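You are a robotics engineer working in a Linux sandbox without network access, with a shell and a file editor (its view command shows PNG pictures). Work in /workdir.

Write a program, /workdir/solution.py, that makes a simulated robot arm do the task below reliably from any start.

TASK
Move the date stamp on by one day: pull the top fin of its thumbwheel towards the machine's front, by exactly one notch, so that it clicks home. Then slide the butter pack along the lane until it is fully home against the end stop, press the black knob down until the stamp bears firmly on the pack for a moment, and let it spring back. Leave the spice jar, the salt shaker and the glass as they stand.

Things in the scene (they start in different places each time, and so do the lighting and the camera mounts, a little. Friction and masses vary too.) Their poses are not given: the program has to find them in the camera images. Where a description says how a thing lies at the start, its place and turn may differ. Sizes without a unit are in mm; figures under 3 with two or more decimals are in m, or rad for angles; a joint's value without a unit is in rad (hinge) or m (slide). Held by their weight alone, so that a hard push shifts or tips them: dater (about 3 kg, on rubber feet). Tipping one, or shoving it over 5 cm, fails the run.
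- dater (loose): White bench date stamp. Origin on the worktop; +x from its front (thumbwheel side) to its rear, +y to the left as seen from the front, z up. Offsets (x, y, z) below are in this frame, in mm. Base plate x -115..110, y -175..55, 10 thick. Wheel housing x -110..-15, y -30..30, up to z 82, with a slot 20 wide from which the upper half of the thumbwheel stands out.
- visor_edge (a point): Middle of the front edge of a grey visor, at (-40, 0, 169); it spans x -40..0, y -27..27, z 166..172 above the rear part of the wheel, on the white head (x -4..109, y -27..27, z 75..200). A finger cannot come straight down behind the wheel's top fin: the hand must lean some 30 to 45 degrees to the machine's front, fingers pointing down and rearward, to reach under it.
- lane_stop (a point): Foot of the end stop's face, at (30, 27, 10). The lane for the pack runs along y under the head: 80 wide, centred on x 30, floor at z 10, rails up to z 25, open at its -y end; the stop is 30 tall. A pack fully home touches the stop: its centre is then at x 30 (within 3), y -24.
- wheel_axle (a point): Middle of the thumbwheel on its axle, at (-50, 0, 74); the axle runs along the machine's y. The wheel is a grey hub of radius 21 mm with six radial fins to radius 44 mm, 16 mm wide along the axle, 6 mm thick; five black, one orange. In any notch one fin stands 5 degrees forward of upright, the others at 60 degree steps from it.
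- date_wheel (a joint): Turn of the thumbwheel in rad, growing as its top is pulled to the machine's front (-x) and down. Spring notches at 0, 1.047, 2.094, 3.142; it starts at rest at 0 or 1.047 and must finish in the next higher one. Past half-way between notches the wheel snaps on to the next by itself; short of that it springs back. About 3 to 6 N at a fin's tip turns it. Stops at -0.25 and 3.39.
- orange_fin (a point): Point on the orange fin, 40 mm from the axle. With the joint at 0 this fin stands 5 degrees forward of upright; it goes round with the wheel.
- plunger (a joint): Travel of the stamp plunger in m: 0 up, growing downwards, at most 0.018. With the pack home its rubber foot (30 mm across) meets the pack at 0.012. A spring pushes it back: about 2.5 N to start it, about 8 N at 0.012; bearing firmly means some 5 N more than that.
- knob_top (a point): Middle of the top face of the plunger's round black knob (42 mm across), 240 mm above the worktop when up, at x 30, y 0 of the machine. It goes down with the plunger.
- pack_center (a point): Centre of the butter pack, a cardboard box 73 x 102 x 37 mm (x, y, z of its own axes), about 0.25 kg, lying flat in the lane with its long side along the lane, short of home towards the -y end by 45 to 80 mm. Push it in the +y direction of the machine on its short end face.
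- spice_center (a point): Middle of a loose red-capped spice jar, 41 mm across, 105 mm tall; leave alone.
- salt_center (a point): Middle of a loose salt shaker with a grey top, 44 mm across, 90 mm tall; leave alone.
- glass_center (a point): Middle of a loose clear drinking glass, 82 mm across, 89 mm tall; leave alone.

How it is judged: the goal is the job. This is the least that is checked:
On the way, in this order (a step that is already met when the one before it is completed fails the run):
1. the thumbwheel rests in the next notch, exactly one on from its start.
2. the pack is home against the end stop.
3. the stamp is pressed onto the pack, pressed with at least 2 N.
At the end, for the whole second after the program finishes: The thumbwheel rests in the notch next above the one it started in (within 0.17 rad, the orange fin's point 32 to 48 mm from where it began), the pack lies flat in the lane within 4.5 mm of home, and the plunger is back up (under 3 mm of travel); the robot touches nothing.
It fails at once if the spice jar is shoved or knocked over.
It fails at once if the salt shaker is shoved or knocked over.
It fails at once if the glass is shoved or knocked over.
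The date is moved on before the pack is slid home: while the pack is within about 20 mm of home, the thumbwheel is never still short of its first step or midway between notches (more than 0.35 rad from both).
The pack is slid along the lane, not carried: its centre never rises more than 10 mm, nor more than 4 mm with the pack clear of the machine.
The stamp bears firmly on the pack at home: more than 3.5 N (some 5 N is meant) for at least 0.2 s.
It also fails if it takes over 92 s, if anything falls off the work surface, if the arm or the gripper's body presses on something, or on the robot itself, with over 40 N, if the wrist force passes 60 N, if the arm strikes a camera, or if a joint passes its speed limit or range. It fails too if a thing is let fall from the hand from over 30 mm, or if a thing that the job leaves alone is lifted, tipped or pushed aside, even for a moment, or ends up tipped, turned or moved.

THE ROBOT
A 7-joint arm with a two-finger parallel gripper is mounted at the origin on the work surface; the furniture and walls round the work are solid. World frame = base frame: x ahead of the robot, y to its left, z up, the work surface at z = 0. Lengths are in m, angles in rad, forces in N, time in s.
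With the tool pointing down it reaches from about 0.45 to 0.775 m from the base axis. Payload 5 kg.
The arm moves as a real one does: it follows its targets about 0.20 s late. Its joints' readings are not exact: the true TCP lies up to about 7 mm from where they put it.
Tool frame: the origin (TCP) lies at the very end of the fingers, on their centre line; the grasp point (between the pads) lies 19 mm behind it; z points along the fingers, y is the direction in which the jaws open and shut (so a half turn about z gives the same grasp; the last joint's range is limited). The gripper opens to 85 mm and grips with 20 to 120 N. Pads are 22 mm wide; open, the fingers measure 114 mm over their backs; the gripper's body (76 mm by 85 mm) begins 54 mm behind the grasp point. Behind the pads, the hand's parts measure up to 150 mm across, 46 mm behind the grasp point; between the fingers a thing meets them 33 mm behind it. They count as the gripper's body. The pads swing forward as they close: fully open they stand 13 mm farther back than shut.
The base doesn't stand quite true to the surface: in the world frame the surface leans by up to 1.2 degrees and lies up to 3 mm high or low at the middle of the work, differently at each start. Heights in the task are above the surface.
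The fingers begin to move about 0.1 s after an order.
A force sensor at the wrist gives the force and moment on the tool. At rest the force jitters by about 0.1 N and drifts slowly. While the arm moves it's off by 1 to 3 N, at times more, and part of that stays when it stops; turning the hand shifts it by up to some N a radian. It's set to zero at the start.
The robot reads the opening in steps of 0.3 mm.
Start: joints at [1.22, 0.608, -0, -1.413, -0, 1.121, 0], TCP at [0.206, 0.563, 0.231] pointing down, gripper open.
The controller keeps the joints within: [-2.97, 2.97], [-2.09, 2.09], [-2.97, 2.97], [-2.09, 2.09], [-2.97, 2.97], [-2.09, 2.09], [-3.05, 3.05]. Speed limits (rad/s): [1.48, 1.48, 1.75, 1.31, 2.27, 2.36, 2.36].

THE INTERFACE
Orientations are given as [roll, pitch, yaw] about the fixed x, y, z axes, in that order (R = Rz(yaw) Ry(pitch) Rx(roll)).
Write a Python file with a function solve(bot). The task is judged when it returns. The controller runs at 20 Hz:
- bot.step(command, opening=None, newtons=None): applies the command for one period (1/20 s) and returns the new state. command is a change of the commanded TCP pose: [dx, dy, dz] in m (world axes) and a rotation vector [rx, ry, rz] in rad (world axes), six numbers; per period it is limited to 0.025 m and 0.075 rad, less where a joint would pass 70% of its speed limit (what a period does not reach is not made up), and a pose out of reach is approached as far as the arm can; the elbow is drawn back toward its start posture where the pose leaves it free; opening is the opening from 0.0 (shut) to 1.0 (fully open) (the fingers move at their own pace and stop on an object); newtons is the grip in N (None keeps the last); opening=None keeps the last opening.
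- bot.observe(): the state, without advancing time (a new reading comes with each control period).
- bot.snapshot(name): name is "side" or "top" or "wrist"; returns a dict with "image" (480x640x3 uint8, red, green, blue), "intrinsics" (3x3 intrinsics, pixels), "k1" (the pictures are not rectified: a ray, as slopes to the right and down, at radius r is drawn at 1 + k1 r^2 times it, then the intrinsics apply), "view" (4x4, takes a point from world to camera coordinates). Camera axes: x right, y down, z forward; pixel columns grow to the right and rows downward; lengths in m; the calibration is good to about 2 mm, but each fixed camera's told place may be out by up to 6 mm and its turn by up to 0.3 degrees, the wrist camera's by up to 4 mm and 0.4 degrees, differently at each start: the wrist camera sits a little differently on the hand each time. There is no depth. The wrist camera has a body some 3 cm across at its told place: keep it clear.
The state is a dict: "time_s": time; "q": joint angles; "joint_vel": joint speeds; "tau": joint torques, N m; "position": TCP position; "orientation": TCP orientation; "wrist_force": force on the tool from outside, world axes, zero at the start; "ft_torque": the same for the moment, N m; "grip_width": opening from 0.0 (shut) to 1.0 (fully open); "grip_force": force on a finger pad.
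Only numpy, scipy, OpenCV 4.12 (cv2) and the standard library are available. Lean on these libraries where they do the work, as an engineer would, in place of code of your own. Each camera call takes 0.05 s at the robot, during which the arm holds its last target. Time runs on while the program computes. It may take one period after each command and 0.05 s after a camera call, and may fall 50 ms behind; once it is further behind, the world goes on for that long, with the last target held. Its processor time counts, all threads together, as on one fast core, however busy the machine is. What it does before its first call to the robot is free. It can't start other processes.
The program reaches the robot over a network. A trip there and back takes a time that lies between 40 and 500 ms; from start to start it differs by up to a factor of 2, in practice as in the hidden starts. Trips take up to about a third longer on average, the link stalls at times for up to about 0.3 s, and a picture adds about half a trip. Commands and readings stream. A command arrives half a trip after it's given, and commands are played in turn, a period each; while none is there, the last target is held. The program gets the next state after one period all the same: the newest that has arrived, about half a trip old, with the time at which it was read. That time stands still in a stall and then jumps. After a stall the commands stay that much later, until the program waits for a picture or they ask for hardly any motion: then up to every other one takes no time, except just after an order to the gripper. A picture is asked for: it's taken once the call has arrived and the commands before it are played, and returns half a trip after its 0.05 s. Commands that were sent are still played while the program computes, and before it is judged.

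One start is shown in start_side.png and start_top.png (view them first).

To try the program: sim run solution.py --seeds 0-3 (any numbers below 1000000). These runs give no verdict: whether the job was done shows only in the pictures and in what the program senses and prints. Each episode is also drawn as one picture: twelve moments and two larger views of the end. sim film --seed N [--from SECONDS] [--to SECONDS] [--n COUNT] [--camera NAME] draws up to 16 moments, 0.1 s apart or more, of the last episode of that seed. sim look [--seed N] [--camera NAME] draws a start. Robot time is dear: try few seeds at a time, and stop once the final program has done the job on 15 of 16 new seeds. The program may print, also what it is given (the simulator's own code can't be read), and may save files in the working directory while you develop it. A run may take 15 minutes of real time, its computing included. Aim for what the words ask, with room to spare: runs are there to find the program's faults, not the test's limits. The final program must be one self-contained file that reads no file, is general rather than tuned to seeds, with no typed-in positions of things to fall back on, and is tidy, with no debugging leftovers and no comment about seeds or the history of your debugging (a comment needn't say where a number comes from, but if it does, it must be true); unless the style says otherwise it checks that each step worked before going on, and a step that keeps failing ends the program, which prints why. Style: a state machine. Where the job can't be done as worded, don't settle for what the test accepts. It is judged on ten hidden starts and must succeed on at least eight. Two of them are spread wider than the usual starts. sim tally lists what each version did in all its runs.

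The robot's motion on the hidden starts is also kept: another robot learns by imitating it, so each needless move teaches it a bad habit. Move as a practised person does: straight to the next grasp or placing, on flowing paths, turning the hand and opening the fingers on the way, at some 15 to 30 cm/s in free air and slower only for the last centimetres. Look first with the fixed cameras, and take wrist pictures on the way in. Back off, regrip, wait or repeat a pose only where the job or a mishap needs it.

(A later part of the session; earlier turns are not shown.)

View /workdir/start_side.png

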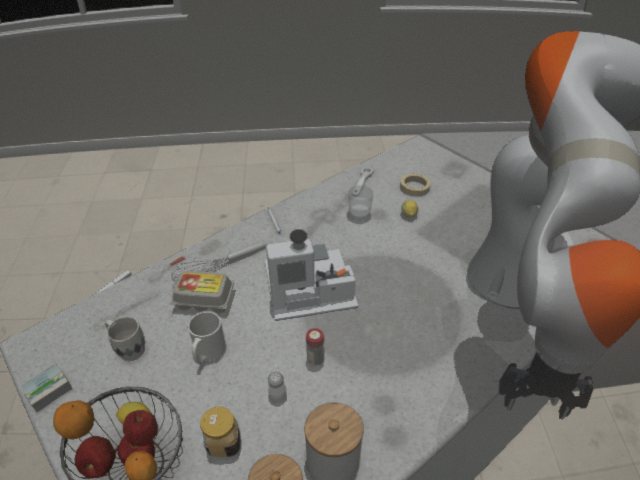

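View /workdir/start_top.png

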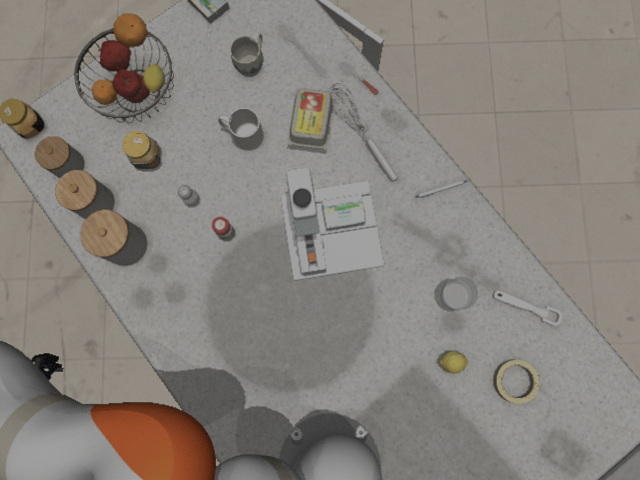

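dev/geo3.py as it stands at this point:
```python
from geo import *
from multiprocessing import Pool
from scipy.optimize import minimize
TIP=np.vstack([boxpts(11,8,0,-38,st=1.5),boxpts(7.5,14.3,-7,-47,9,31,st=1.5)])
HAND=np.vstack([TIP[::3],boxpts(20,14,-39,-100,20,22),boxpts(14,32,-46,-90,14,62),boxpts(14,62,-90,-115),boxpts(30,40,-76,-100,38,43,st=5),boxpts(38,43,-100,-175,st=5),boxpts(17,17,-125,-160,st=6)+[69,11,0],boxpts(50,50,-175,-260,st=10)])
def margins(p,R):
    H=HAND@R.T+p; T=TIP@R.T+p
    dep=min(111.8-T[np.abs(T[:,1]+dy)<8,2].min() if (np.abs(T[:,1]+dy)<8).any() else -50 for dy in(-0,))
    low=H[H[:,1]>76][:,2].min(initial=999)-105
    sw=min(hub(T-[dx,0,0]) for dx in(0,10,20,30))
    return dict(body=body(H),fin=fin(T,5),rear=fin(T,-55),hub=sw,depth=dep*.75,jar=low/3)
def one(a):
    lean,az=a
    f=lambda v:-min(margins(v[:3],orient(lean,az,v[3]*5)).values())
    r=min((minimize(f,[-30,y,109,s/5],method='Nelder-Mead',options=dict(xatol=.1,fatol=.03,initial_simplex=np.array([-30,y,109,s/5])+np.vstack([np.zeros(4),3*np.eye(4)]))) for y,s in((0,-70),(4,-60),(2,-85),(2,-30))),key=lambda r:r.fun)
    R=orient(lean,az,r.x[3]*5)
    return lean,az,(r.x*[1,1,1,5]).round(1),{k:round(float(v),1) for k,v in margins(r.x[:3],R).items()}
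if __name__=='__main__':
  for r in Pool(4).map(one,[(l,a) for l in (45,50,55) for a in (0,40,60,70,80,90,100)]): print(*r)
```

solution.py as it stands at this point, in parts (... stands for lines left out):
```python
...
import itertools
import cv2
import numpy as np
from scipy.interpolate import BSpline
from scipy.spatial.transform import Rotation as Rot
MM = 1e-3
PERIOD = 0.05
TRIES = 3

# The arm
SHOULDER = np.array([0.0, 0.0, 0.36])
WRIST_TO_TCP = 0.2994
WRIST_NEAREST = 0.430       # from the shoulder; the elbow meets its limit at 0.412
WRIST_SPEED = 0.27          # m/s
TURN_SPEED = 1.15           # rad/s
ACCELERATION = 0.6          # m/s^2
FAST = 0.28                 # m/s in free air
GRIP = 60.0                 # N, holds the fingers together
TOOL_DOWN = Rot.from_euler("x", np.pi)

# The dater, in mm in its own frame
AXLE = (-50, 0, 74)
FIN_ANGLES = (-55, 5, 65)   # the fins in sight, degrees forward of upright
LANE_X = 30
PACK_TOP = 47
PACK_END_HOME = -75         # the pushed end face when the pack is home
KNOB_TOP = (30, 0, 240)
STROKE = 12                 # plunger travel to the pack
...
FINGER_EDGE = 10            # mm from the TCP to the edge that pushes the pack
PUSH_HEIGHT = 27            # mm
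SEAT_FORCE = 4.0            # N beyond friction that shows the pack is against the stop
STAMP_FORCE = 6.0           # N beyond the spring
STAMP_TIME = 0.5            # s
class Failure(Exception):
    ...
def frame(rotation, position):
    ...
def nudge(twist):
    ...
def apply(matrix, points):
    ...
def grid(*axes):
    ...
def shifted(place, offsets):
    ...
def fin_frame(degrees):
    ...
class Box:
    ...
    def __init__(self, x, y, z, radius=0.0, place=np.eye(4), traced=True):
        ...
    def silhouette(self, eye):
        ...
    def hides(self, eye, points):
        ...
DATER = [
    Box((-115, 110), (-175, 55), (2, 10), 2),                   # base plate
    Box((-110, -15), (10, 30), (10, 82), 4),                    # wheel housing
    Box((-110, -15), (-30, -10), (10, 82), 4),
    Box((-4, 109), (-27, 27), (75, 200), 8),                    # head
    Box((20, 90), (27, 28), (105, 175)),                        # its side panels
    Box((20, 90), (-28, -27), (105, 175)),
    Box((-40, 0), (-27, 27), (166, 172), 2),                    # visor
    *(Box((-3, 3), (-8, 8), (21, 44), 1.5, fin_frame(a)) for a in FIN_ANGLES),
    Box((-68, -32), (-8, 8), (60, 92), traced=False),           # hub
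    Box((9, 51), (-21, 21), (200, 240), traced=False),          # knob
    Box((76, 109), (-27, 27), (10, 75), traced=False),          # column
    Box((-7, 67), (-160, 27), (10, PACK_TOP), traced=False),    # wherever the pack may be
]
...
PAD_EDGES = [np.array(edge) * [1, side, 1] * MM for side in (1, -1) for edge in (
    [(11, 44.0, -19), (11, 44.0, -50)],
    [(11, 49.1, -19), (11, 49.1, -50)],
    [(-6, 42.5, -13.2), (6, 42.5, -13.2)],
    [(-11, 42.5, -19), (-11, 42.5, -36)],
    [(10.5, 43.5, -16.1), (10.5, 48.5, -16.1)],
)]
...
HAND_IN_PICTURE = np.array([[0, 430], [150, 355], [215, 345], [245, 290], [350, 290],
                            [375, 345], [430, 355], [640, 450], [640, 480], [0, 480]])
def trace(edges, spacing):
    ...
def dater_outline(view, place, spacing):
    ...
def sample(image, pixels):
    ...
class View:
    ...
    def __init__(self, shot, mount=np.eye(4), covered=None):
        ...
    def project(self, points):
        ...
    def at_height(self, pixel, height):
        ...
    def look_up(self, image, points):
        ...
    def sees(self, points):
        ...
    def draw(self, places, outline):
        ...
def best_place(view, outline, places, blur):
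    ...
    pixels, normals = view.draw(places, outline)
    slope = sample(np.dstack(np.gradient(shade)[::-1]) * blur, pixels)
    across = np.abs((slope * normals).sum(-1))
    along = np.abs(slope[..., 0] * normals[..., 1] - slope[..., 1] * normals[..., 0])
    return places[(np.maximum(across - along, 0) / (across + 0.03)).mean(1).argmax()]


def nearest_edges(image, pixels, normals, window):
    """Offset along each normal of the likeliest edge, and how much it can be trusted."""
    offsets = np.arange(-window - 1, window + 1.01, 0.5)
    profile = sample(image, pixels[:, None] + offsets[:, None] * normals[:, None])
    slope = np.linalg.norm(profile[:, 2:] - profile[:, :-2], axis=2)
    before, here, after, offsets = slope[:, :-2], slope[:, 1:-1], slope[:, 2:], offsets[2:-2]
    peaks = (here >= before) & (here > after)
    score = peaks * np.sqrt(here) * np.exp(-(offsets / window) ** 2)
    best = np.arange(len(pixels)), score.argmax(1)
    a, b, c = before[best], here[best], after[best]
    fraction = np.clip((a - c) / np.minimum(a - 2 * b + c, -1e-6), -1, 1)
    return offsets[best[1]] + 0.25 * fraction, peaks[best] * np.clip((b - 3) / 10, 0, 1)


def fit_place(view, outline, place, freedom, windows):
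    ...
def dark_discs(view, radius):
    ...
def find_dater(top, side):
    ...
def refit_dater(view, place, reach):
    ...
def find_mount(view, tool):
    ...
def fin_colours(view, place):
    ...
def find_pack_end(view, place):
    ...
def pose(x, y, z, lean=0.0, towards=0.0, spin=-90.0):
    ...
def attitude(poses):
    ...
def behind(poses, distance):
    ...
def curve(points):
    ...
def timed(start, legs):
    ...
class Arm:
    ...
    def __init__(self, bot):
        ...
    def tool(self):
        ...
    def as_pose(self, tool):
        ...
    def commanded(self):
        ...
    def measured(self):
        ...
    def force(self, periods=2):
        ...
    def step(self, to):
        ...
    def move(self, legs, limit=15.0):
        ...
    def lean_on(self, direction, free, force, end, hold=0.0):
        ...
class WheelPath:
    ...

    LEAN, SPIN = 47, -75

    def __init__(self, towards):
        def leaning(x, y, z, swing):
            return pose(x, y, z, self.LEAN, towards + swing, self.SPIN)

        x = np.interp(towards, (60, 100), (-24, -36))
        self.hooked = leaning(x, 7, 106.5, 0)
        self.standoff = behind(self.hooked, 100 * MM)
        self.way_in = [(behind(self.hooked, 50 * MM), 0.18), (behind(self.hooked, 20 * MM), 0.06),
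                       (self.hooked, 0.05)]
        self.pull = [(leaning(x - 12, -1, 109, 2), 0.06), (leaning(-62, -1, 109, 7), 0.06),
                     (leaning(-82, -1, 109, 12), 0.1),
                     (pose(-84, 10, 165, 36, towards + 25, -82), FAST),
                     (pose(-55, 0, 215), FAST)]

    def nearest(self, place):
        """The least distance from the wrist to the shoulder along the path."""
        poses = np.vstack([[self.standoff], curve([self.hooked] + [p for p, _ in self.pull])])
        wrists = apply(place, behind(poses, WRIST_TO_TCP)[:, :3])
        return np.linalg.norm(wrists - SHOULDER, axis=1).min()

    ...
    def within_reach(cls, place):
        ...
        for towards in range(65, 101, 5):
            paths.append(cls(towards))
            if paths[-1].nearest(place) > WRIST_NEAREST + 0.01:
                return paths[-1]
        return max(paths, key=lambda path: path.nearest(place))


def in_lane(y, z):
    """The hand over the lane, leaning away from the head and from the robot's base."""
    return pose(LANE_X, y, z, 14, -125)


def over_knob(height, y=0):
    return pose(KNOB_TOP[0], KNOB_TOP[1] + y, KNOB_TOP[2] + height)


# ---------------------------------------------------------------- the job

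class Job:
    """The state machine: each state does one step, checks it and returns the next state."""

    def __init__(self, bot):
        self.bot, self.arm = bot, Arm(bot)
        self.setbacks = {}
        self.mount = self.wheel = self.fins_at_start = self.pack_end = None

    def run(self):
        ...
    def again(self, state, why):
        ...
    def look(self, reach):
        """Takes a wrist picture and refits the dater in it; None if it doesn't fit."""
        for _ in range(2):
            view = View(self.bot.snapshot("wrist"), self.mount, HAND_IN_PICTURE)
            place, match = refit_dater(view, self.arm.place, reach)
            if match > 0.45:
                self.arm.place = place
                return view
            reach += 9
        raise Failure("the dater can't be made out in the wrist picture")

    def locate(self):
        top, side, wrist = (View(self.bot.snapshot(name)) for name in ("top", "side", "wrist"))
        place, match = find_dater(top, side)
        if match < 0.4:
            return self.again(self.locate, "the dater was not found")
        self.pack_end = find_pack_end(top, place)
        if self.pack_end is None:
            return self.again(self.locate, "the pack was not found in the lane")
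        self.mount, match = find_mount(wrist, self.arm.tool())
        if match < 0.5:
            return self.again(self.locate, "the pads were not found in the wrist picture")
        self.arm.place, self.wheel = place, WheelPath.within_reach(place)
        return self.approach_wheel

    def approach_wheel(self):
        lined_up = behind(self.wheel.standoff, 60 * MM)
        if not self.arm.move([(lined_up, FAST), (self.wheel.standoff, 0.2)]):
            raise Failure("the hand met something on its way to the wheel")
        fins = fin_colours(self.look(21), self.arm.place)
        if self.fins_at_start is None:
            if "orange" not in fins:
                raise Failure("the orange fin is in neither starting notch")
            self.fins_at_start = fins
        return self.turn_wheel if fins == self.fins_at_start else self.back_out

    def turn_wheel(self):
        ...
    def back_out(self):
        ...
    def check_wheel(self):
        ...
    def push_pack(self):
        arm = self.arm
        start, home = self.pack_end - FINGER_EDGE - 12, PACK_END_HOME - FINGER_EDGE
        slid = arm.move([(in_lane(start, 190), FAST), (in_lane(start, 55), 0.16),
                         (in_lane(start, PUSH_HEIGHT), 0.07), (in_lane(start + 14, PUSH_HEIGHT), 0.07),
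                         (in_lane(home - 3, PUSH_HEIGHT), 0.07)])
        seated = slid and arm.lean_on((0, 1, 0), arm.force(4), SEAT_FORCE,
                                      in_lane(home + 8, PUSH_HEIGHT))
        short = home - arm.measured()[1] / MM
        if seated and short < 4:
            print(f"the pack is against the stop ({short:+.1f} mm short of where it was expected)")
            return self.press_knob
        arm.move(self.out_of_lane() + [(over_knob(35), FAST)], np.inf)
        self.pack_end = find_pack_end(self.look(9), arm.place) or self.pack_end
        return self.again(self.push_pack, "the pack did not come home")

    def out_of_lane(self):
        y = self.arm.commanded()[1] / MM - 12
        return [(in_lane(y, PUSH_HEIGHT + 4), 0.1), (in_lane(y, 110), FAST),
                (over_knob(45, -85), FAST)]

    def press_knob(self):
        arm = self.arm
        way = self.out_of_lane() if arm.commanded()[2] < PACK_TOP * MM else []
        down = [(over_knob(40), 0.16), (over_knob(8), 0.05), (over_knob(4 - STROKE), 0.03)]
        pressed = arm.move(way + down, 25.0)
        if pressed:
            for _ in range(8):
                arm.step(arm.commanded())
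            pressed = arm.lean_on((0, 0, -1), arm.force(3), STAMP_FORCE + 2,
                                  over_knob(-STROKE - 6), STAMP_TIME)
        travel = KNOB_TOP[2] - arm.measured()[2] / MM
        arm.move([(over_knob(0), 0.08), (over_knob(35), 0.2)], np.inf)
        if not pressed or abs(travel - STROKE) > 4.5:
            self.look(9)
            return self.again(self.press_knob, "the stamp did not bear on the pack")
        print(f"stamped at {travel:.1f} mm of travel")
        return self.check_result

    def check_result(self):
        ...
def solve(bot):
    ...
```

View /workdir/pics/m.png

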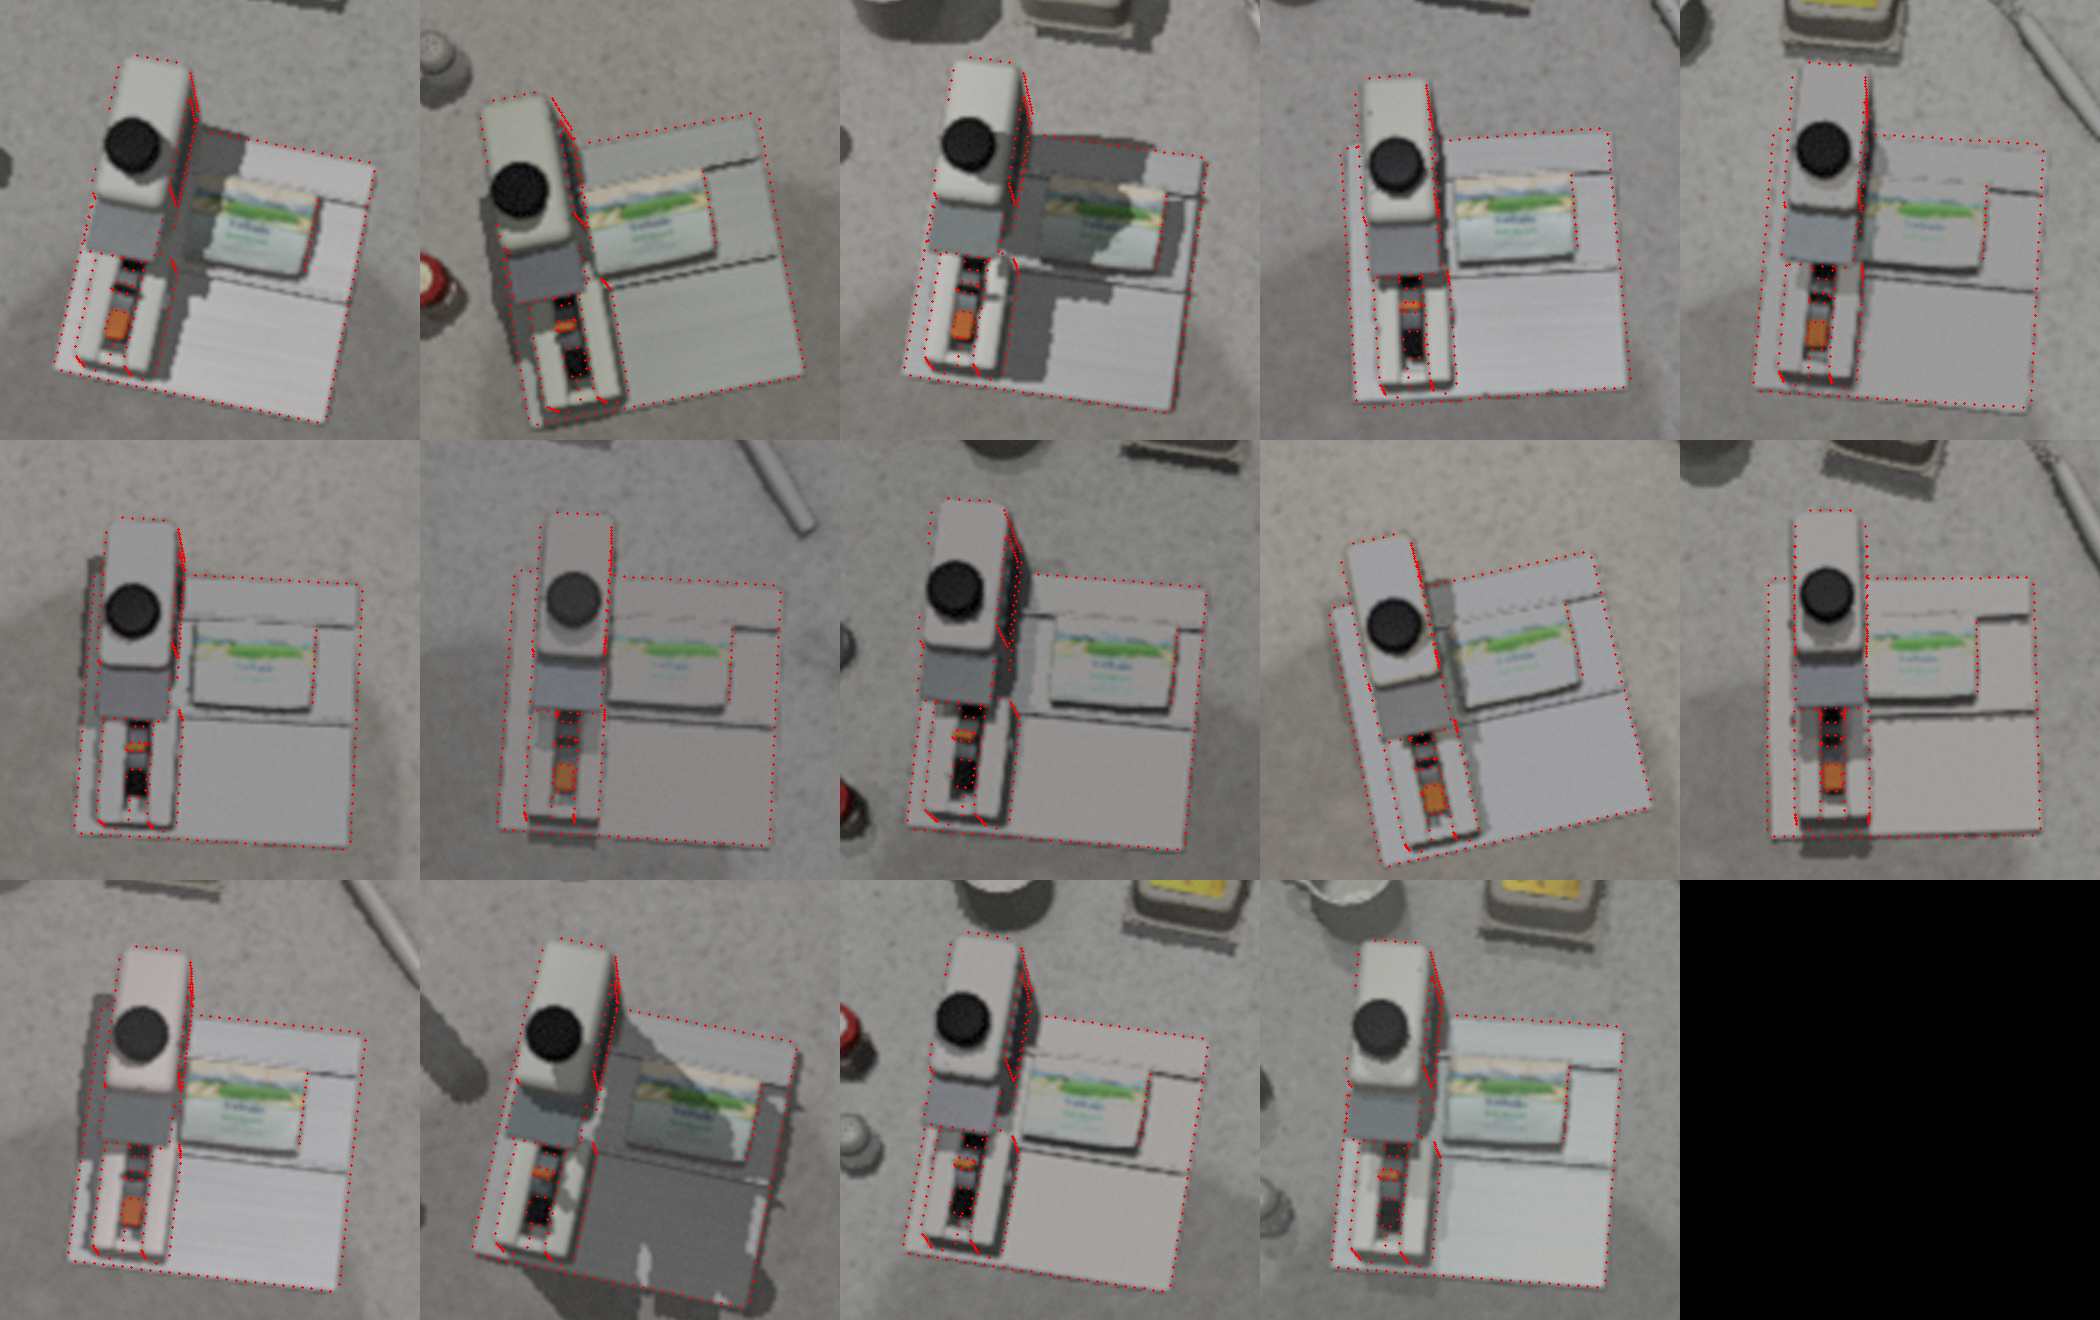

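```bash
cd /workdir; cat > dev/t2.py <<'E'
import sys; sys.path.insert(0,'.')
import solution as S, numpy as np, itertools
from geo3 import TIP,HAND,body,fin,hub,sdbox,Rot
from multiprocessing import Pool
np.set_printoptions(precision=2,suppress=True,linewidth=200)
def pts(p,P): return P@S.attitude(p).as_matrix().T+p[:3]*1e3
def fkj(q):
    R=np.eye(3);p=np.zeros(3);A=[];O=[]
    for a,ax,l in zip(q,[(0,0,1),(0,1,0),(0,0,1),(0,-1,0),(0,0,1),(0,1,0),(0,0,1)],[.36,0,.42,0,.4,0,0]):
        p=p+R[:,2]*l; A.append(R@ax);O.append(p); R=R@Rot.from_rotvec(np.array(ax)*a).as_matrix()
    p=p+R[:,2]*.2994; A=np.array(A)
    return p,R@np.diag([-1,-1,1]),np.vstack([np.cross(A,p-np.array(O)).T,A.T])
Q0=np.array([1.22,.6078,0,-1.4132,0,1.1206,0]); VL=np.array([1.48,1.48,1.75,1.31,2.27,2.36,2.36])
class Bot:
    def observe(s): return dict(position=np.array([.2062,.5634,.2313]),orientation=np.array([np.pi,0,1.22]),wrist_force=np.zeros(3))
def plan(x,y,yaw,end=-150):
    P=S.frame(Rot.from_euler('z',yaw,degrees=True),[x,y,0]); a=S.Arm(Bot()); a.place=P; w=S.WheelPath.within_reach(P)
    segs=[];cur=a.commanded()
    for legs in (w.approach,w.way_in,w.pull,S.way_to_stop(end),S.way_to_knob(S.in_lane(-85,27))):
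        segs.append(S.timed(cur,legs)); cur=segs[-1][-1]
    return P,w,segs
def one(c):
    P,w,segs=plan(*c); q=Q0.copy(); out=[]; mn=9; q6=9; mx=np.zeros(7)
    for s in segs:
        pk=np.zeros(7)
        for p in s:
            T=P@S.frame(S.attitude(p),p[:3]); q1=q.copy()
            for i in range(3):
                pp,R,J=fkj(q); e=np.r_[T[:3,3]-pp,Rot.from_matrix(T[:3,:3]@R.T).as_rotvec()]; Jp=np.linalg.pinv(J); q=q+Jp@e
                if i==0: q=q+.025*(np.eye(7)-Jp@J)@((Q0-q)*[0,0,1,0,0,0,0])
            pk=np.maximum(pk,abs(q-q1)/.05/VL); mx=np.maximum(mx,abs(q)); q6=min(q6,abs(q[5]))
        out.append(f'{pk.max():.2f}/j{pk.argmax()+1}')
    return c,round(np.degrees(np.arctan2(-w.hooked[3],-w.hooked[4]))),out,mx,round(q6,2),[len(s) for s in segs]
if __name__=='__main__':
    for az in (65,80,100):
        w=S.WheelPath(az); a=S.timed(w.standoff,w.way_in); b=S.timed(w.hooked,w.pull)
        print(az,'in: body',min(body(pts(p,HAND)) for p in a).round(1),'fin',min(fin(pts(p,TIP),5) for p in a).round(1),'rear',min(fin(pts(p,TIP),-55) for p in a).round(1),'low',min(H[H[:,1]>76][:,2].min() for H in (pts(p,HAND) for p in np.vstack([a,b]))).round())
        for p in b[::2]:
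            T=pts(p,TIP); ang=next(d for d in range(5,90) if fin(T,d)>0) if p[0]>-.07 else 0
            print('   ',(p[:3]*1e3).round(),'body',body(pts(p,HAND)).round(1),'hub',hub(T).round(1),'pushed',max([5]+[d for d in range(5,70) if fin(T,d)<0]),'next',fin(T,5).round(1),'front',fin(T,65).round(1))
            if p[2]>.13: break
        print('  lift',min(body(pts(p,HAND)) for p in b if p[2]>.115).round(1))
    P,w,segs=plan(.55,.1,0)
    print('clearance',[min(body(pts(p,HAND)) for p in s if p[2]>.25 or p[1]<-.02 or i<3).round(1) for i,s in enumerate(segs)])
    print([(p[1:3]*1e3).round() for p in segs[3] if p[2]<.07][:14])
    for r in Pool(4).map(one,list(itertools.product((.45,.48,.55,.65),(-.02,.12,.26),(-17,0,17)))): print(*r)
E
python3 - <<'E'
s=open('solution.py').read()
s=s.replace('''        self.way_in = [''','''        self.approach = [(behind(self.standoff, 60 * MM), FAST), (self.standoff, 0.2)]
        self.way_in = [''')
s=s.replace('''        lined_up = behind(self.wheel.standoff, 60 * MM)
        if not self.arm.move([(lined_up, FAST), (self.wheel.standoff, 0.2)]):''','''        if not self.arm.move(self.wheel.approach):''')
a=s.index('        start, home = self.pack_end'); b=s.index('        seated = slid')
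s=s[:a]+'''        home = PACK_END_HOME - FINGER_EDGE
        slid = arm.move(way_to_stop(self.pack_end))
'''+s[b:]
a=s.index('    def out_of_lane'); b=s.index('    def press_knob')
s=s[:a]+s[b:]
s=s.replace('self.out_of_lane() + [(over_knob(35), FAST)]','way_out_of_lane(arm.commanded()) + [(over_knob(35), FAST)]')
a=s.index('        way = self.out_of_lane()'); b=s.index('        if pressed:')
s=s[:a]+'        pressed = arm.move(way_to_knob(arm.commanded()), 25.0)\n'+s[b:]
s=s.replace('''

# ---------------------------------------------------------------- the job''','''

def way_to_stop(pack_end):
    """Down behind the pack and along the lane, until the pack is all but home."""
    start = pack_end - FINGER_EDGE - 12
    return [(in_lane(start, 190), FAST), (in_lane(start, 55), 0.16),
            (in_lane(start, PUSH_HEIGHT), 0.07), (in_lane(start + 14, PUSH_HEIGHT), 0.07),
            (in_lane(PACK_END_HOME - FINGER_EDGE - 3, PUSH_HEIGHT), 0.07)]


def way_out_of_lane(start):
    y = start[1] / MM - 12
    return [(in_lane(y, PUSH_HEIGHT + 4), 0.1), (in_lane(y, 110), FAST), (over_knob(45, -85), FAST)]


def way_to_knob(start):
    """Onto the knob and down with it, until the stamp is just short of the pack."""
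    rise = way_out_of_lane(start) if start[2] < PACK_TOP * MM else []
    return rise + [(over_knob(40), 0.16), (over_knob(8), 0.05), (over_knob(4 - STROKE), 0.03)]


# ---------------------------------------------------------------- the job''')
open('solution.py','w').write(s)
E
python3 dev/t2.py
```

```text
Traceback (most recent call last):
  File "/workdir/dev/t2.py", line 37, in <module>
    print(az,'in: body',min(body(pts(p,HAND)) for p in a).round(1),'fin',min(fin(pts(p,TIP),5) for p in a).round(1),'rear',min(fin(pts(p,TIP),-55) for p in a).round(1),'low',min(H[H[:,1]>76][:,2].min() for H in (pts(p,HAND) for p in np.vstack([a,b]))).round())
                                                                                                                                                                              ~~~^^^^^^^^^^^^^^^^^^^^^^^^^^^^^^^^^^^^^^^^^^^^^^^^^^^^^^^^^^^^^^^^^^^^^^^^^^
  File "/workdir/dev/t2.py", line 37, in <genexpr>
    print(az,'in: body',min(body(pts(p,HAND)) for p in a).round(1),'fin',min(fin(pts(p,TIP),5) for p in a).round(1),'rear',min(fin(pts(p,TIP),-55) for p in a).round(1),'low',min(H[H[:,1]>76][:,2].min() for H in (pts(p,HAND) for p in np.vstack([a,b]))).round())
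                                                                                                                                                                                  ~~~~~~~~~~~~~~~~~~~~~^^
ValueError: zero-size array to reduction operation minimum which has no identity
```

```bash
cd /workdir; sed -i 's/\[:,2\].min() for H/[:,2].min(initial=999) for H/' dev/t2.py; python3 dev/t2.py
```

```text
65 in: body 7.4 fin 3.7 rear 5.8 low 136.0
    [-26.   7. 107.] body 7.2 hub 7.9 pushed 5 next 3.0 front 25.3
    [-31.   4. 107.] body 5.6 hub 5.8 pushed 6 next -0.3 front 23.7
    [-36.   2. 108.] body 4.3 hub 4.9 pushed 14 next -2.9 front 22.2
    [-42.  -0. 109.] body 3.7 hub 5.0 pushed 22 next -3.0 front 20.3
    [-47.  -1. 109.] body 5.0 hub 5.8 pushed 29 next -3.0 front 18.1
    [-53.  -1. 109.] body 9.4 hub 6.3 pushed 36 next -2.9 front 15.7
    [-59.  -1. 109.] body 12.1 hub 6.6 pushed 41 next -3.0 front 13.2
    [-66.  -1. 109.] body 13.5 hub 8.0 pushed 48 next -1.9 front 10.5
    [-74.  -1. 109.] body 15.3 hub 11.4 pushed 54 next 3.1 front 7.6
    [-79.  -0. 114.] body 14.6 hub 17.9 pushed 47 next 8.8 front 10.4
    [-81.   1. 119.] body 13.5 hub 24.0 pushed 5 next 12.7 front 16.4
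    [-82.   2. 126.] body 13.3 hub 30.8 pushed 5 next 17.2 front 23.5
    [-83.   4. 134.] body 14.5 hub 38.6 pushed 5 next 22.7 front 32.1
  lift 13.3
80 in: body 5.2 fin 4.3 rear 6.4 low 132.0
    [-31.   7. 107.] body 5.6 hub 7.0 pushed 5 next 3.6 front 24.1
    [-35.   4. 107.] body 6.5 hub 5.7 pushed 5 next -0.4 front 22.7
    [-40.   1. 108.] body 5.5 hub 5.8 pushed 14 next -2.8 front 21.2
    [-46.  -0. 109.] body 5.0 hub 5.9 pushed 23 next -3.0 front 19.5
    [-52.  -1. 109.] body 5.6 hub 5.3 pushed 30 next -3.0 front 17.3
    [-58.  -1. 109.] body 6.9 hub 5.1 pushed 37 next -3.0 front 14.9
    [-64.  -1. 109.] body 8.8 hub 6.5 pushed 45 next -2.7 front 12.3
    [-71.  -1. 109.] body 13.0 hub 9.6 pushed 52 next -1.3 front 9.5
    [-78.  -0. 112.] body 14.5 hub 15.8 pushed 49 next 4.5 front 10.6
    [-80.   1. 118.] body 11.0 hub 21.9 pushed 37 next 9.2 front 15.6
    [-82.   2. 124.] body 6.4 hub 28.4 pushed 5 next 13.7 front 22.1
    [-83.   4. 132.] body 4.3 hub 35.9 pushed 5 next 19.3 front 30.0
  lift 4.3
100 in: body 2.6 fin 2.9 rear 8.2 low 126.0
    [-37.   7. 107.] body 3.2 hub 8.4 pushed 5 next 2.2 front 23.8
    [-41.   4. 107.] body 3.3 hub 6.7 pushed 8 next -1.1 front 22.4
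    [-46.   1. 108.] body 1.5 hub 5.0 pushed 19 next -3.0 front 21.0
    [-52.  -1. 109.] body 1.9 hub 4.1 pushed 27 next -3.0 front 19.3
    [-57.  -1. 109.] body 2.1 hub 4.3 pushed 34 next -3.0 front 17.5
    [-63.  -1. 109.] body 3.6 hub 5.6 pushed 41 next -3.0 front 15.4
    [-69.  -1. 109.] body 4.6 hub 8.7 pushed 47 next -3.0 front 12.8
    [-77.  -1. 111.] body 3.8 hub 13.6 pushed 49 next -1.0 front 11.7
    [-80.   0. 116.] body 2.6 hub 19.6 pushed 42 next 3.6 front 15.0
    [-81.   2. 122.] body 1.8 hub 26.1 pushed 5 next 9.0 front 20.2
    [-83.   3. 129.] body 0.2 hub 33.5 pushed 5 next 15.1 front 27.0
    [-83.   5. 138.] body -2.6 hub 41.9 pushed 5 next 22.2 front 35.9
  lift -2.6
clearance [np.float64(42.9), np.float64(7.4), np.float64(3.6), np.float64(19.1), np.float64(12.0)]
[array([-172.,   66.]), array([-172.,   59.]), array([-172.,   52.]), array([-172.,   45.]), array([-172.,   40.]), array([-172.,   35.]), array([-170.,   31.]), array([-168.,   28.]), array([-165.,   27.]), array([-161.,   27.]), array([-158.,   27.]), array([-155.,   27.]), array([-151.,   27.]), array([-148.,   27.])]
(0.45, -0.02, -17) 65 ['0.38/j7', '0.18/j1', '0.43/j1', '0.41/j1', '0.34/j2'] [1.27 0.83 0.71 2.05 0.5  1.26 2.49] 0.75 [64, 23, 52, 66, 50]
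(0.45, -0.02, 0) 85 ['0.36/j7', '0.17/j1', '0.43/j1', '0.39/j4', '0.34/j2'] [1.24 0.88 0.66 2.05 0.51 1.27 2.18] 0.83 [59, 23, 49, 66, 50]
(0.45, -0.02, 17) 100 ['0.36/j7', '0.18/j1', '0.44/j1', '0.50/j4', '0.35/j2'] [1.24 0.96 0.64 2.05 0.58 1.26 1.95] 0.79 [54, 23, 48, 66, 50]
(0.45, 0.12, -17) 65 ['0.39/j7', '0.19/j4', '0.33/j2', '0.42/j1', '0.33/j2'] [1.3  0.9  0.64 2.   0.46 1.39 2.52] 0.65 [64, 23, 52, 66, 50]
(0.45, 0.12, 0) 65 ['0.42/j7', '0.17/j1', '0.42/j1', '0.40/j1', '0.33/j2'] [1.44 0.84 0.66 2.01 0.52 1.24 2.49] 0.77 [58, 23, 52, 66, 50]
(0.45, 0.12, 17) 85 ['0.40/j7', '0.17/j1', '0.43/j1', '0.39/j4', '0.33/j2'] [1.4  0.9  0.62 2.01 0.54 1.25 2.18] 0.86 [54, 23, 49, 66, 50]
(0.45, 0.26, -17) 65 ['0.40/j7', '0.28/j4', '0.35/j4', '0.40/j1', '0.36/j4'] [1.31 1.05 0.58 1.98 0.49 1.61 2.55] 0.58 [63, 23, 52, 66, 50]
(0.45, 0.26, 0) 65 ['0.43/j7', '0.18/j4', '0.34/j1', '0.40/j1', '0.29/j2'] [1.45 0.95 0.61 1.85 0.38 1.38 2.46] 0.74 [58, 23, 52, 66, 50]
(0.45, 0.26, 17) 65 ['0.46/j7', '0.17/j1', '0.43/j1', '0.36/j1', '0.30/j2'] [1.6  0.9  0.63 1.86 0.55 1.19 2.42] 0.84 [53, 23, 52, 66, 50]
(0.48, -0.02, -17) 65 ['0.37/j7', '0.18/j1', '0.43/j1', '0.40/j1', '0.32/j2'] [1.25 0.86 0.71 1.97 0.49 1.26 2.44] 0.79 [64, 23, 52, 66, 50]
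(0.48, -0.02, 0) 80 ['0.36/j7', '0.18/j1', '0.45/j1', '0.40/j4', '0.33/j2'] [1.25 0.93 0.69 1.98 0.55 1.25 2.21] 0.78 [59, 23, 50, 66, 50]
(0.48, -0.02, 17) 95 ['0.36/j7', '0.19/j1', '0.47/j1', '0.52/j4', '0.34/j2'] [1.25 1.01 0.66 2.01 0.62 1.25 1.98] 0.74 [54, 23, 48, 66, 50]
(0.48, 0.12, -17) 65 ['0.38/j7', '0.18/j4', '0.33/j1', '0.41/j1', '0.31/j2'] [1.27 0.93 0.65 1.92 0.42 1.39 2.48] 0.7 [64, 23, 52, 66, 50]
(0.48, 0.12, 0) 65 ['0.41/j7', '0.17/j1', '0.43/j1', '0.38/j1', '0.31/j2'] [1.4  0.87 0.67 1.93 0.52 1.24 2.44] 0.82 [58, 23, 52, 66, 50]
(0.48, 0.12, 17) 75 ['0.42/j7', '0.19/j1', '0.46/j1', '0.41/j4', '0.32/j2'] [1.44 0.95 0.66 1.99 0.64 1.18 2.3 ] 0.71 [54, 23, 51, 66, 50]
(0.48, 0.26, -17) 65 ['0.40/j7', '0.28/j4', '0.36/j4', '0.39/j1', '0.36/j4'] [1.28 1.09 0.58 1.89 0.44 1.63 2.52] 0.62 [63, 23, 52, 66, 50]
(0.48, 0.26, 0) 65 ['0.42/j7', '0.17/j4', '0.34/j1', '0.38/j1', '0.28/j2'] [1.4  0.98 0.61 1.77 0.39 1.38 2.42] 0.79 [58, 23, 52, 66, 50]
(0.48, 0.26, 17) 65 ['0.45/j7', '0.17/j1', '0.43/j1', '0.35/j1', '0.29/j2'] [1.55 0.95 0.65 1.78 0.55 1.19 2.37] 0.83 [53, 23, 52, 66, 50]
(0.55, -0.02, -17) 65 ['0.35/j7', '0.16/j1', '0.42/j1', '0.37/j1', '0.29/j2'] [1.22 0.94 0.71 1.77 0.46 1.28 2.33] 0.88 [64, 23, 52, 66, 50]
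(0.55, -0.02, 0) 65 ['0.39/j7', '0.21/j1', '0.49/j1', '0.45/j4', '0.30/j2'] [1.27 1.04 0.76 1.94 0.66 1.26 2.33] 0.58 [59, 23, 52, 66, 50]
(0.55, -0.02, 17) 80 ['0.39/j7', '0.21/j1', '0.50/j1', '0.61/j4', '0.32/j2'] [1.27 1.14 0.73 1.98 0.75 1.38 2.12] 0.53 [55, 23, 50, 66, 50]
(0.55, 0.12, -17) 65 ['0.36/j7', '0.18/j4', '0.33/j1', '0.38/j1', '0.27/j2'] [1.23 1.01 0.65 1.72 0.35 1.42 2.39] 0.81 [64, 23, 52, 66, 50]
(0.55, 0.12, 0) 65 ['0.38/j7', '0.16/j1', '0.42/j1', '0.35/j1', '0.28/j2'] [1.31 0.97 0.68 1.73 0.5  1.24 2.32] 0.85 [59, 23, 52, 66, 50]
(0.55, 0.12, 17) 65 ['0.43/j7', '0.21/j1', '0.49/j1', '0.48/j4', '0.30/j2'] [1.41 1.08 0.74 1.94 0.72 1.3  2.33] 0.54 [54, 23, 52, 66, 50]
(0.55, 0.26, -17) 65 ['0.38/j7', '0.31/j4', '0.37/j4', '0.36/j1', '0.38/j4'] [1.24 1.19 0.57 1.67 0.34 1.69 2.44] 0.74 [63, 23, 52, 66, 50]
(0.55, 0.26, 0) 65 ['0.40/j7', '0.16/j4', '0.34/j1', '0.35/j1', '0.26/j2'] [1.31 1.05 0.62 1.57 0.4  1.39 2.32] 0.92 [58, 23, 52, 66, 50]
(0.55, 0.26, 17) 65 ['0.43/j7', '0.17/j1', '0.42/j1', '0.38/j4', '0.28/j2'] [1.44 1.07 0.66 1.64 0.54 1.28 2.26] 0.83 [53, 23, 52, 66, 50]
(0.65, -0.02, -17) 65 ['0.33/j7', '0.14/j1', '0.37/j1', '0.32/j4', '0.26/j2'] [1.22 1.1  0.7  1.46 0.43 1.35 2.19] 1.0 [64, 23, 52, 66, 50]
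(0.65, -0.02, 0) 65 ['0.35/j7', '0.19/j1', '0.43/j1', '0.60/j4', '0.29/j2'] [1.22 1.26 0.74 1.66 0.57 1.48 2.13] 0.66 [60, 23, 52, 66, 50]
(0.65, -0.02, 17) 65 ['0.37/j7', '0.22/j1', '0.48/j1', '1.42/j4', '0.33/j2'] [1.25 1.53 0.82 1.93 0.76 1.79 2.11] 0.29 [58, 23, 52, 66, 50]
(0.65, 0.12, -17) 65 ['0.34/j7', '0.20/j4', '0.31/j1', '0.33/j1', '0.29/j4'] [1.22 1.15 0.63 1.41 0.37 1.49 2.27] 0.99 [64, 23, 52, 66, 50]
(0.65, 0.12, 0) 65 ['0.36/j7', '0.15/j1', '0.39/j1', '0.40/j4', '0.26/j2'] [1.23 1.17 0.68 1.44 0.48 1.37 2.17] 0.92 [59, 23, 52, 66, 50]
(0.65, 0.12, 17) 65 ['0.39/j7', '0.20/j1', '0.44/j1', '0.77/j4', '0.30/j2'] [1.28 1.36 0.74 1.69 0.62 1.59 2.11] 0.58 [54, 23, 52, 66, 50]
(0.65, 0.26, -17) 65 ['0.64/j4', '0.62/j4', '0.44/j4', '0.31/j1', '0.48/j4'] [1.22 1.46 0.53 1.41 0.35 1.95 2.36] 0.92 [63, 23, 52, 66, 50]
(0.65, 0.26, 0) 65 ['0.37/j7', '0.16/j4', '0.32/j1', '0.30/j1', '0.27/j4'] [1.24 1.18 0.61 1.41 0.42 1.45 2.19] 1.12 [58, 23, 52, 66, 50]
(0.65, 0.26, 17) 65 ['0.39/j7', '0.16/j1', '0.38/j1', '0.64/j4', '0.28/j2'] [1.3  1.35 0.66 1.41 0.52 1.55 2.1 ] 0.87 [54, 23, 52, 66, 50]
```

```bash
cd /workdir; python3 - <<'E'
s=open('solution.py').read()
s=s.replace('WRIST_SPEED = 0.27 ','WRIST_SPEED = 0.33 ').replace('TURN_SPEED = 1.15','TURN_SPEED = 1.25')
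a=s.index('        x = np.interp(towards'); b=s.index('    def nearest')
s=s[:a]+'''        x = np.interp(towards, (60, 100), (-23, -35))
        self.hooked = leaning(x, 8, 106, 0)
        self.standoff = behind(self.hooked, 100 * MM)
        self.approach = [(behind(self.standoff, 30 * MM) + [0, 0, 25 * MM, 0, 0, 0], FAST),
                         (self.standoff, 0.2)]
        self.way_in = [(behind(self.hooked, 50 * MM), 0.18), (behind(self.hooked, 20 * MM), 0.06),
                       (self.hooked, 0.05)]
        self.pull = [(leaning(x - 16, 2, 108.5, 0), 0.06), (leaning(-64, 1, 108.5, 3), 0.06),
                     (leaning(-84, 1, 108.5, 6), 0.1),
                     (pose(-86, 22, 165, 38, min(towards + 20, 108), -82), FAST),
                     (pose(-55, 0, 215), FAST)]

'''+s[b:]
a=s.index('def in_lane'); b=s.index('# ---------------------------------------------------------------- the job')
s=s[:a]+'''class LanePath:
    """The way down behind the pack, along the lane, and out again.

    The hand leans away from the head, and to whichever end keeps the wrist in easy reach.
    """

    HOME = PACK_END_HOME - FINGER_EDGE

    def __init__(self, place):
        distance = np.linalg.norm(apply(place, np.array([LANE_X, -130, 0]) * MM))
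        self.towards = np.interp(distance, (0.48, 0.70), (-125, -65))

    def at(self, y, z=PUSH_HEIGHT):
        return pose(LANE_X, y, z, 14, self.towards)

    def push(self, pack_end):
        """Ends with the pack all but home."""
        start = pack_end - FINGER_EDGE - 12
        return [(self.at(start, 190), FAST), (self.at(start, 55), 0.16), (self.at(start), 0.07),
                (self.at(start + 14), 0.07), (self.at(self.HOME - 3), 0.07)]

    def way_out(self, start):
        """Up beside the head to the height of the knob."""
        y = start[1] / MM - 12
        return [(self.at(y, PUSH_HEIGHT + 4), 0.1), (self.at(y, 110), FAST),
                (over_knob(50, -85), FAST)]


def over_knob(height, y=0):
    return pose(KNOB_TOP[0], KNOB_TOP[1] + y, KNOB_TOP[2] + height)


# Onto the knob and down with it, until the stamp is just short of the pack
KNOB_PATH = [(over_knob(40), 0.16), (over_knob(8), 0.05), (over_knob(4 - STROKE), 0.03)]


'''+s[b:]
s=s.replace("self.mount = self.wheel =","self.mount = self.wheel = self.lane =")
s=s.replace("self.arm.place, self.wheel = place, WheelPath.within_reach(place)","self.arm.place = place\n        self.wheel, self.lane = WheelPath.within_reach(place), LanePath(place)")
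s=s.replace('''        arm = self.arm
        home = PACK_END_HOME - FINGER_EDGE
        slid = arm.move(way_to_stop(self.pack_end))
''','''        arm, lane = self.arm, self.lane
        slid = arm.move(lane.push(self.pack_end))
''').replace('''SEAT_FORCE,
                                      in_lane(home + 8, PUSH_HEIGHT))''','SEAT_FORCE, lane.at(lane.HOME + 8))').replace('short = home -','short = lane.HOME -')
s=s.replace('way_out_of_lane(arm','lane.way_out(arm')
s=s.replace('''        pressed = arm.move(way_to_knob(arm.commanded()), 25.0)''','''        in_lane = arm.commanded()[2] < PACK_TOP * MM
        pressed = arm.move((self.lane.way_out(arm.commanded()) if in_lane else []) + KNOB_PATH, 25.0)''')
open('solution.py','w').write(s)
t=open('dev/t2.py').read()
t=t.replace("S.way_to_stop(end),S.way_to_knob(S.in_lane(-85,27))","S.LanePath(P).push(end),S.LanePath(P).way_out(S.LanePath(P).at(-85))+S.KNOB_PATH").replace("(.45,.48,.55,.65),(-.02,.12,.26),(-17,0,17)","(.45,.55,.65),(-.02,.26),(-17,0,17)")
open('dev/t2.py','w').write(t)
E
python3 dev/t2.py
cat > dev/wrap.py <<'E'


import pickle
_solve = solve
class _Log:
    def __init__(s,b): s.b=b; s.log=[]; s.shots=[]
    def observe(s): return s.b.observe()
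    def step(s,c,o=None,n=None):
        st=s.b.step(c,o,n); s.log.append((st,np.array(c),s.job.arm.place.copy(),s.job.arm.target.copy())); return st
    def snapshot(s,n):
        sh=s.b.snapshot(n); s.shots.append((n,sh,len(s.log),s.job.arm.place.copy())); return sh
def solve(bot):
    L=_Log(bot); s0=bot.observe(); L.job=Job(L)
    try: L.job.run()
    except Failure as f: print('stopped',f)
    finally:
        k=int(abs(L.shots[0][1]['view'][0,3])*1e6); print('key',k)
        pickle.dump(dict(log=L.log,shots=L.shots,s0=s0,mount=L.job.mount,place=L.job.arm.place),open(f'data/k_{k}.pkl','wb'))
E
cat > dev/go.sh <<'E'
cd /workdir; cat solution.py dev/wrap.py > dev/logged.py; sim run dev/logged.py --seeds $1 | tee data/last.log
python3 - <<'F'
import re,os
for s,k in re.findall(r'seed (\d+):.*?key (\d+)',open('data/last.log').read(),re.S): os.replace(f'data/k_{k}.pkl',f'data/r{s}.pkl')
F
E
```

```text
65 in: body 6.5 fin 4.7 rear 5.7 low 135.0
    [-25.   8. 106.] body 7.2 hub 8.6 pushed 5 next 4.1 front 25.6
    [-30.   6. 107.] body 7.2 hub 6.1 pushed 5 next 0.4 front 23.5
    [-36.   4. 107.] body 6.2 hub 4.4 pushed 12 next -2.6 front 21.6
    [-41.   3. 108.] body 5.8 hub 4.1 pushed 20 next -2.9 front 19.7
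    [-47.   2. 108.] body 7.5 hub 5.1 pushed 28 next -3.0 front 17.5
    [-53.   1. 108.] body 12.0 hub 6.0 pushed 36 next -3.0 front 15.2
    [-59.   1. 108.] body 13.0 hub 7.0 pushed 42 next -2.9 front 12.7
    [-65.   1. 109.] body 14.1 hub 8.2 pushed 48 next -0.9 front 10.0
    [-72.   1. 108.] body 16.9 hub 11.0 pushed 54 next 3.0 front 7.1
    [-80.   2. 112.] body 20.0 hub 17.7 pushed 47 next 10.5 front 7.9
    [-83.   5. 119.] body 20.7 hub 26.0 pushed 5 next 16.2 front 16.1
    [-84.   8. 128.] body 21.5 hub 35.3 pushed 5 next 22.6 front 26.4
    [-85.  12. 140.] body 24.2 hub 46.4 pushed 5 next 29.8 front 38.9
  lift 20.3
80 in: body 4.9 fin 5.6 rear 6.2 low 133.0
    [-30.   8. 106.] body 5.3 hub 7.6 pushed 5 next 4.9 front 24.2
    [-34.   6. 107.] body 8.3 hub 6.0 pushed 5 next 0.3 front 22.5
    [-40.   4. 108.] body 7.7 hub 5.3 pushed 12 next -2.5 front 20.6
    [-46.   3. 108.] body 7.5 hub 5.4 pushed 22 next -3.0 front 18.7
    [-52.   2. 108.] body 7.8 hub 5.5 pushed 30 next -2.9 front 16.6
    [-58.   1. 108.] body 8.8 hub 5.4 pushed 38 next -3.0 front 14.2
    [-64.   1. 108.] body 11.9 hub 6.4 pushed 45 next -2.8 front 11.7
    [-70.   1. 109.] body 16.7 hub 9.0 pushed 52 next -1.0 front 8.9
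    [-78.   2. 110.] body 18.2 hub 14.6 pushed 51 next 5.5 front 7.8
    [-82.   4. 117.] body 14.8 hub 23.2 pushed 5 next 12.1 front 14.8
    [-84.   8. 126.] body 12.9 hub 32.2 pushed 5 next 18.8 front 24.5
    [-85.  12. 137.] body 14.0 hub 43.2 pushed 5 next 27.6 front 36.7
  lift 12.9
100 in: body 1.8 fin 4.2 rear 7.8 low 126.0
    [-36.   8. 106.] body 2.4 hub 9.0 pushed 5 next 3.4 front 24.0
    [-41.   6. 107.] body 4.9 hub 7.6 pushed 7 next -0.2 front 22.2
    [-46.   4. 108.] body 5.0 hub 6.1 pushed 15 next -2.9 front 20.3
    [-52.   3. 108.] body 5.3 hub 4.7 pushed 25 next -3.0 front 18.4
    [-58.   1. 108.] body 5.7 hub 4.4 pushed 35 next -3.0 front 16.3
    [-64.   1. 108.] body 7.0 hub 5.8 pushed 43 next -3.0 front 13.9
    [-70.   1. 109.] body 8.7 hub 8.8 pushed 49 next -3.0 front 11.2
    [-78.   2. 110.] body 9.1 hub 14.6 pushed 48 next 0.7 front 9.7
    [-82.   4. 118.] body 10.5 hub 23.8 pushed 5 next 8.9 front 16.1
    [-84.   8. 128.] body 7.9 hub 33.9 pushed 5 next 17.6 front 26.3
    [-85.  13. 141.] body 7.2 hub 46.4 pushed 5 next 29.2 front 40.0
  lift 5.9
clearance [np.float64(43.4), np.float64(6.5), np.float64(5.8), np.float64(20.9), np.float64(10.1)]
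[array([-172.,   65.]), array([-172.,   58.]), array([-172.,   51.]), array([-172.,   44.]), array([-172.,   38.]), array([-171.,   34.]), array([-170.,   30.]), array([-167.,   27.]), array([-164.,   27.]), array([-160.,   27.]), array([-157.,   27.]), array([-153.,   27.]), array([-150.,   27.]), array([-146.,   27.])]
(0.45, -0.02, -17) 70 ['0.40/j7', '0.17/j1', '0.50/j1', '0.50/j1', '0.40/j2'] [1.24 0.85 0.7  2.05 0.46 1.28 2.46] 0.76 [59, 22, 47, 61, 46]
(0.45, -0.02, 0) 90 ['0.37/j7', '0.17/j6', '0.51/j1', '0.46/j4', '0.39/j2'] [1.22 0.88 0.66 2.05 0.47 1.3  2.13] 0.83 [55, 22, 44, 61, 46]
(0.45, -0.02, 17) 100 ['0.38/j7', '0.19/j1', '0.60/j1', '0.58/j4', '0.40/j2'] [1.24 0.95 0.64 2.13 0.6  1.25 1.97] 0.78 [51, 22, 43, 61, 46]
(0.45, 0.26, -17) 65 ['0.43/j7', '0.29/j4', '0.42/j2', '0.49/j1', '0.43/j4'] [1.31 1.05 0.6  1.98 0.5  1.6  2.59] 0.58 [59, 22, 48, 61, 46]
(0.45, 0.26, 0) 65 ['0.46/j7', '0.19/j4', '0.41/j1', '0.48/j1', '0.34/j2'] [1.45 0.96 0.62 1.85 0.41 1.37 2.5 ] 0.71 [54, 22, 48, 61, 46]
(0.45, 0.26, 17) 65 ['0.49/j7', '0.17/j1', '0.53/j1', '0.46/j1', '0.33/j2'] [1.6  0.88 0.64 1.88 0.56 1.19 2.47] 0.79 [50, 22, 48, 61, 46]
(0.55, -0.02, -17) 65 ['0.38/j7', '0.17/j1', '0.51/j1', '0.46/j1', '0.31/j2'] [1.22 0.95 0.73 1.78 0.47 1.27 2.37] 0.78 [59, 22, 48, 61, 46]
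(0.55, -0.02, 0) 65 ['0.42/j7', '0.22/j1', '0.60/j1', '0.44/j4', '0.31/j2'] [1.26 0.98 0.77 2.   0.68 1.22 2.37] 0.57 [55, 22, 48, 61, 46]
(0.55, -0.02, 17) 85 ['0.37/j7', '0.21/j1', '0.60/j1', '0.61/j4', '0.31/j2'] [1.24 1.07 0.71 1.99 0.72 1.23 2.05] 0.61 [54, 22, 45, 61, 46]
(0.55, 0.26, -17) 65 ['0.40/j7', '0.33/j4', '0.43/j4', '0.45/j1', '0.51/j4'] [1.24 1.19 0.59 1.75 0.4  1.68 2.48] 0.61 [59, 22, 48, 61, 46]
(0.55, 0.26, 0) 65 ['0.43/j7', '0.17/j4', '0.42/j1', '0.44/j1', '0.37/j4'] [1.31 1.06 0.63 1.6  0.41 1.38 2.37] 0.72 [54, 22, 48, 61, 46]
(0.55, 0.26, 17) 65 ['0.45/j7', '0.17/j1', '0.52/j1', '0.42/j1', '0.28/j1'] [1.43 0.99 0.67 1.7  0.56 1.29 2.3 ] 0.81 [50, 22, 48, 61, 46]
(0.65, -0.02, -17) 65 ['0.35/j7', '0.14/j1', '0.46/j1', '0.42/j1', '0.40/j4'] [1.22 1.07 0.71 1.48 0.44 1.35 2.24] 0.78 [60, 22, 48, 60, 46]
(0.65, -0.02, 0) 65 ['0.36/j7', '0.20/j1', '0.54/j1', '0.40/j4', '0.30/j4'] [1.22 1.1  0.75 1.72 0.59 1.38 2.18] 0.65 [58, 22, 48, 60, 46]
(0.65, -0.02, 17) 65 ['0.36/j7', '0.23/j1', '0.62/j1', '0.72/j4', '0.33/j4'] [1.24 1.25 0.82 1.93 0.77 1.4  2.15] 0.27 [58, 22, 48, 60, 46]
(0.65, 0.26, -17) 65 ['0.69/j4', '0.68/j4', '0.50/j4', '0.39/j1', '0.72/j4'] [1.22 1.46 0.55 1.52 0.36 1.94 2.37] 0.61 [59, 22, 48, 60, 46]
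(0.65, 0.26, 0) 65 ['0.40/j7', '0.17/j4', '0.39/j1', '0.39/j1', '0.60/j4'] [1.24 1.18 0.62 1.41 0.43 1.45 2.24] 0.74 [54, 22, 48, 60, 46]
(0.65, 0.26, 17) 65 ['0.42/j7', '0.16/j1', '0.47/j1', '0.37/j1', '0.45/j4'] [1.29 1.14 0.67 1.47 0.53 1.48 2.14] 0.86 [50, 22, 48, 60, 46]
```

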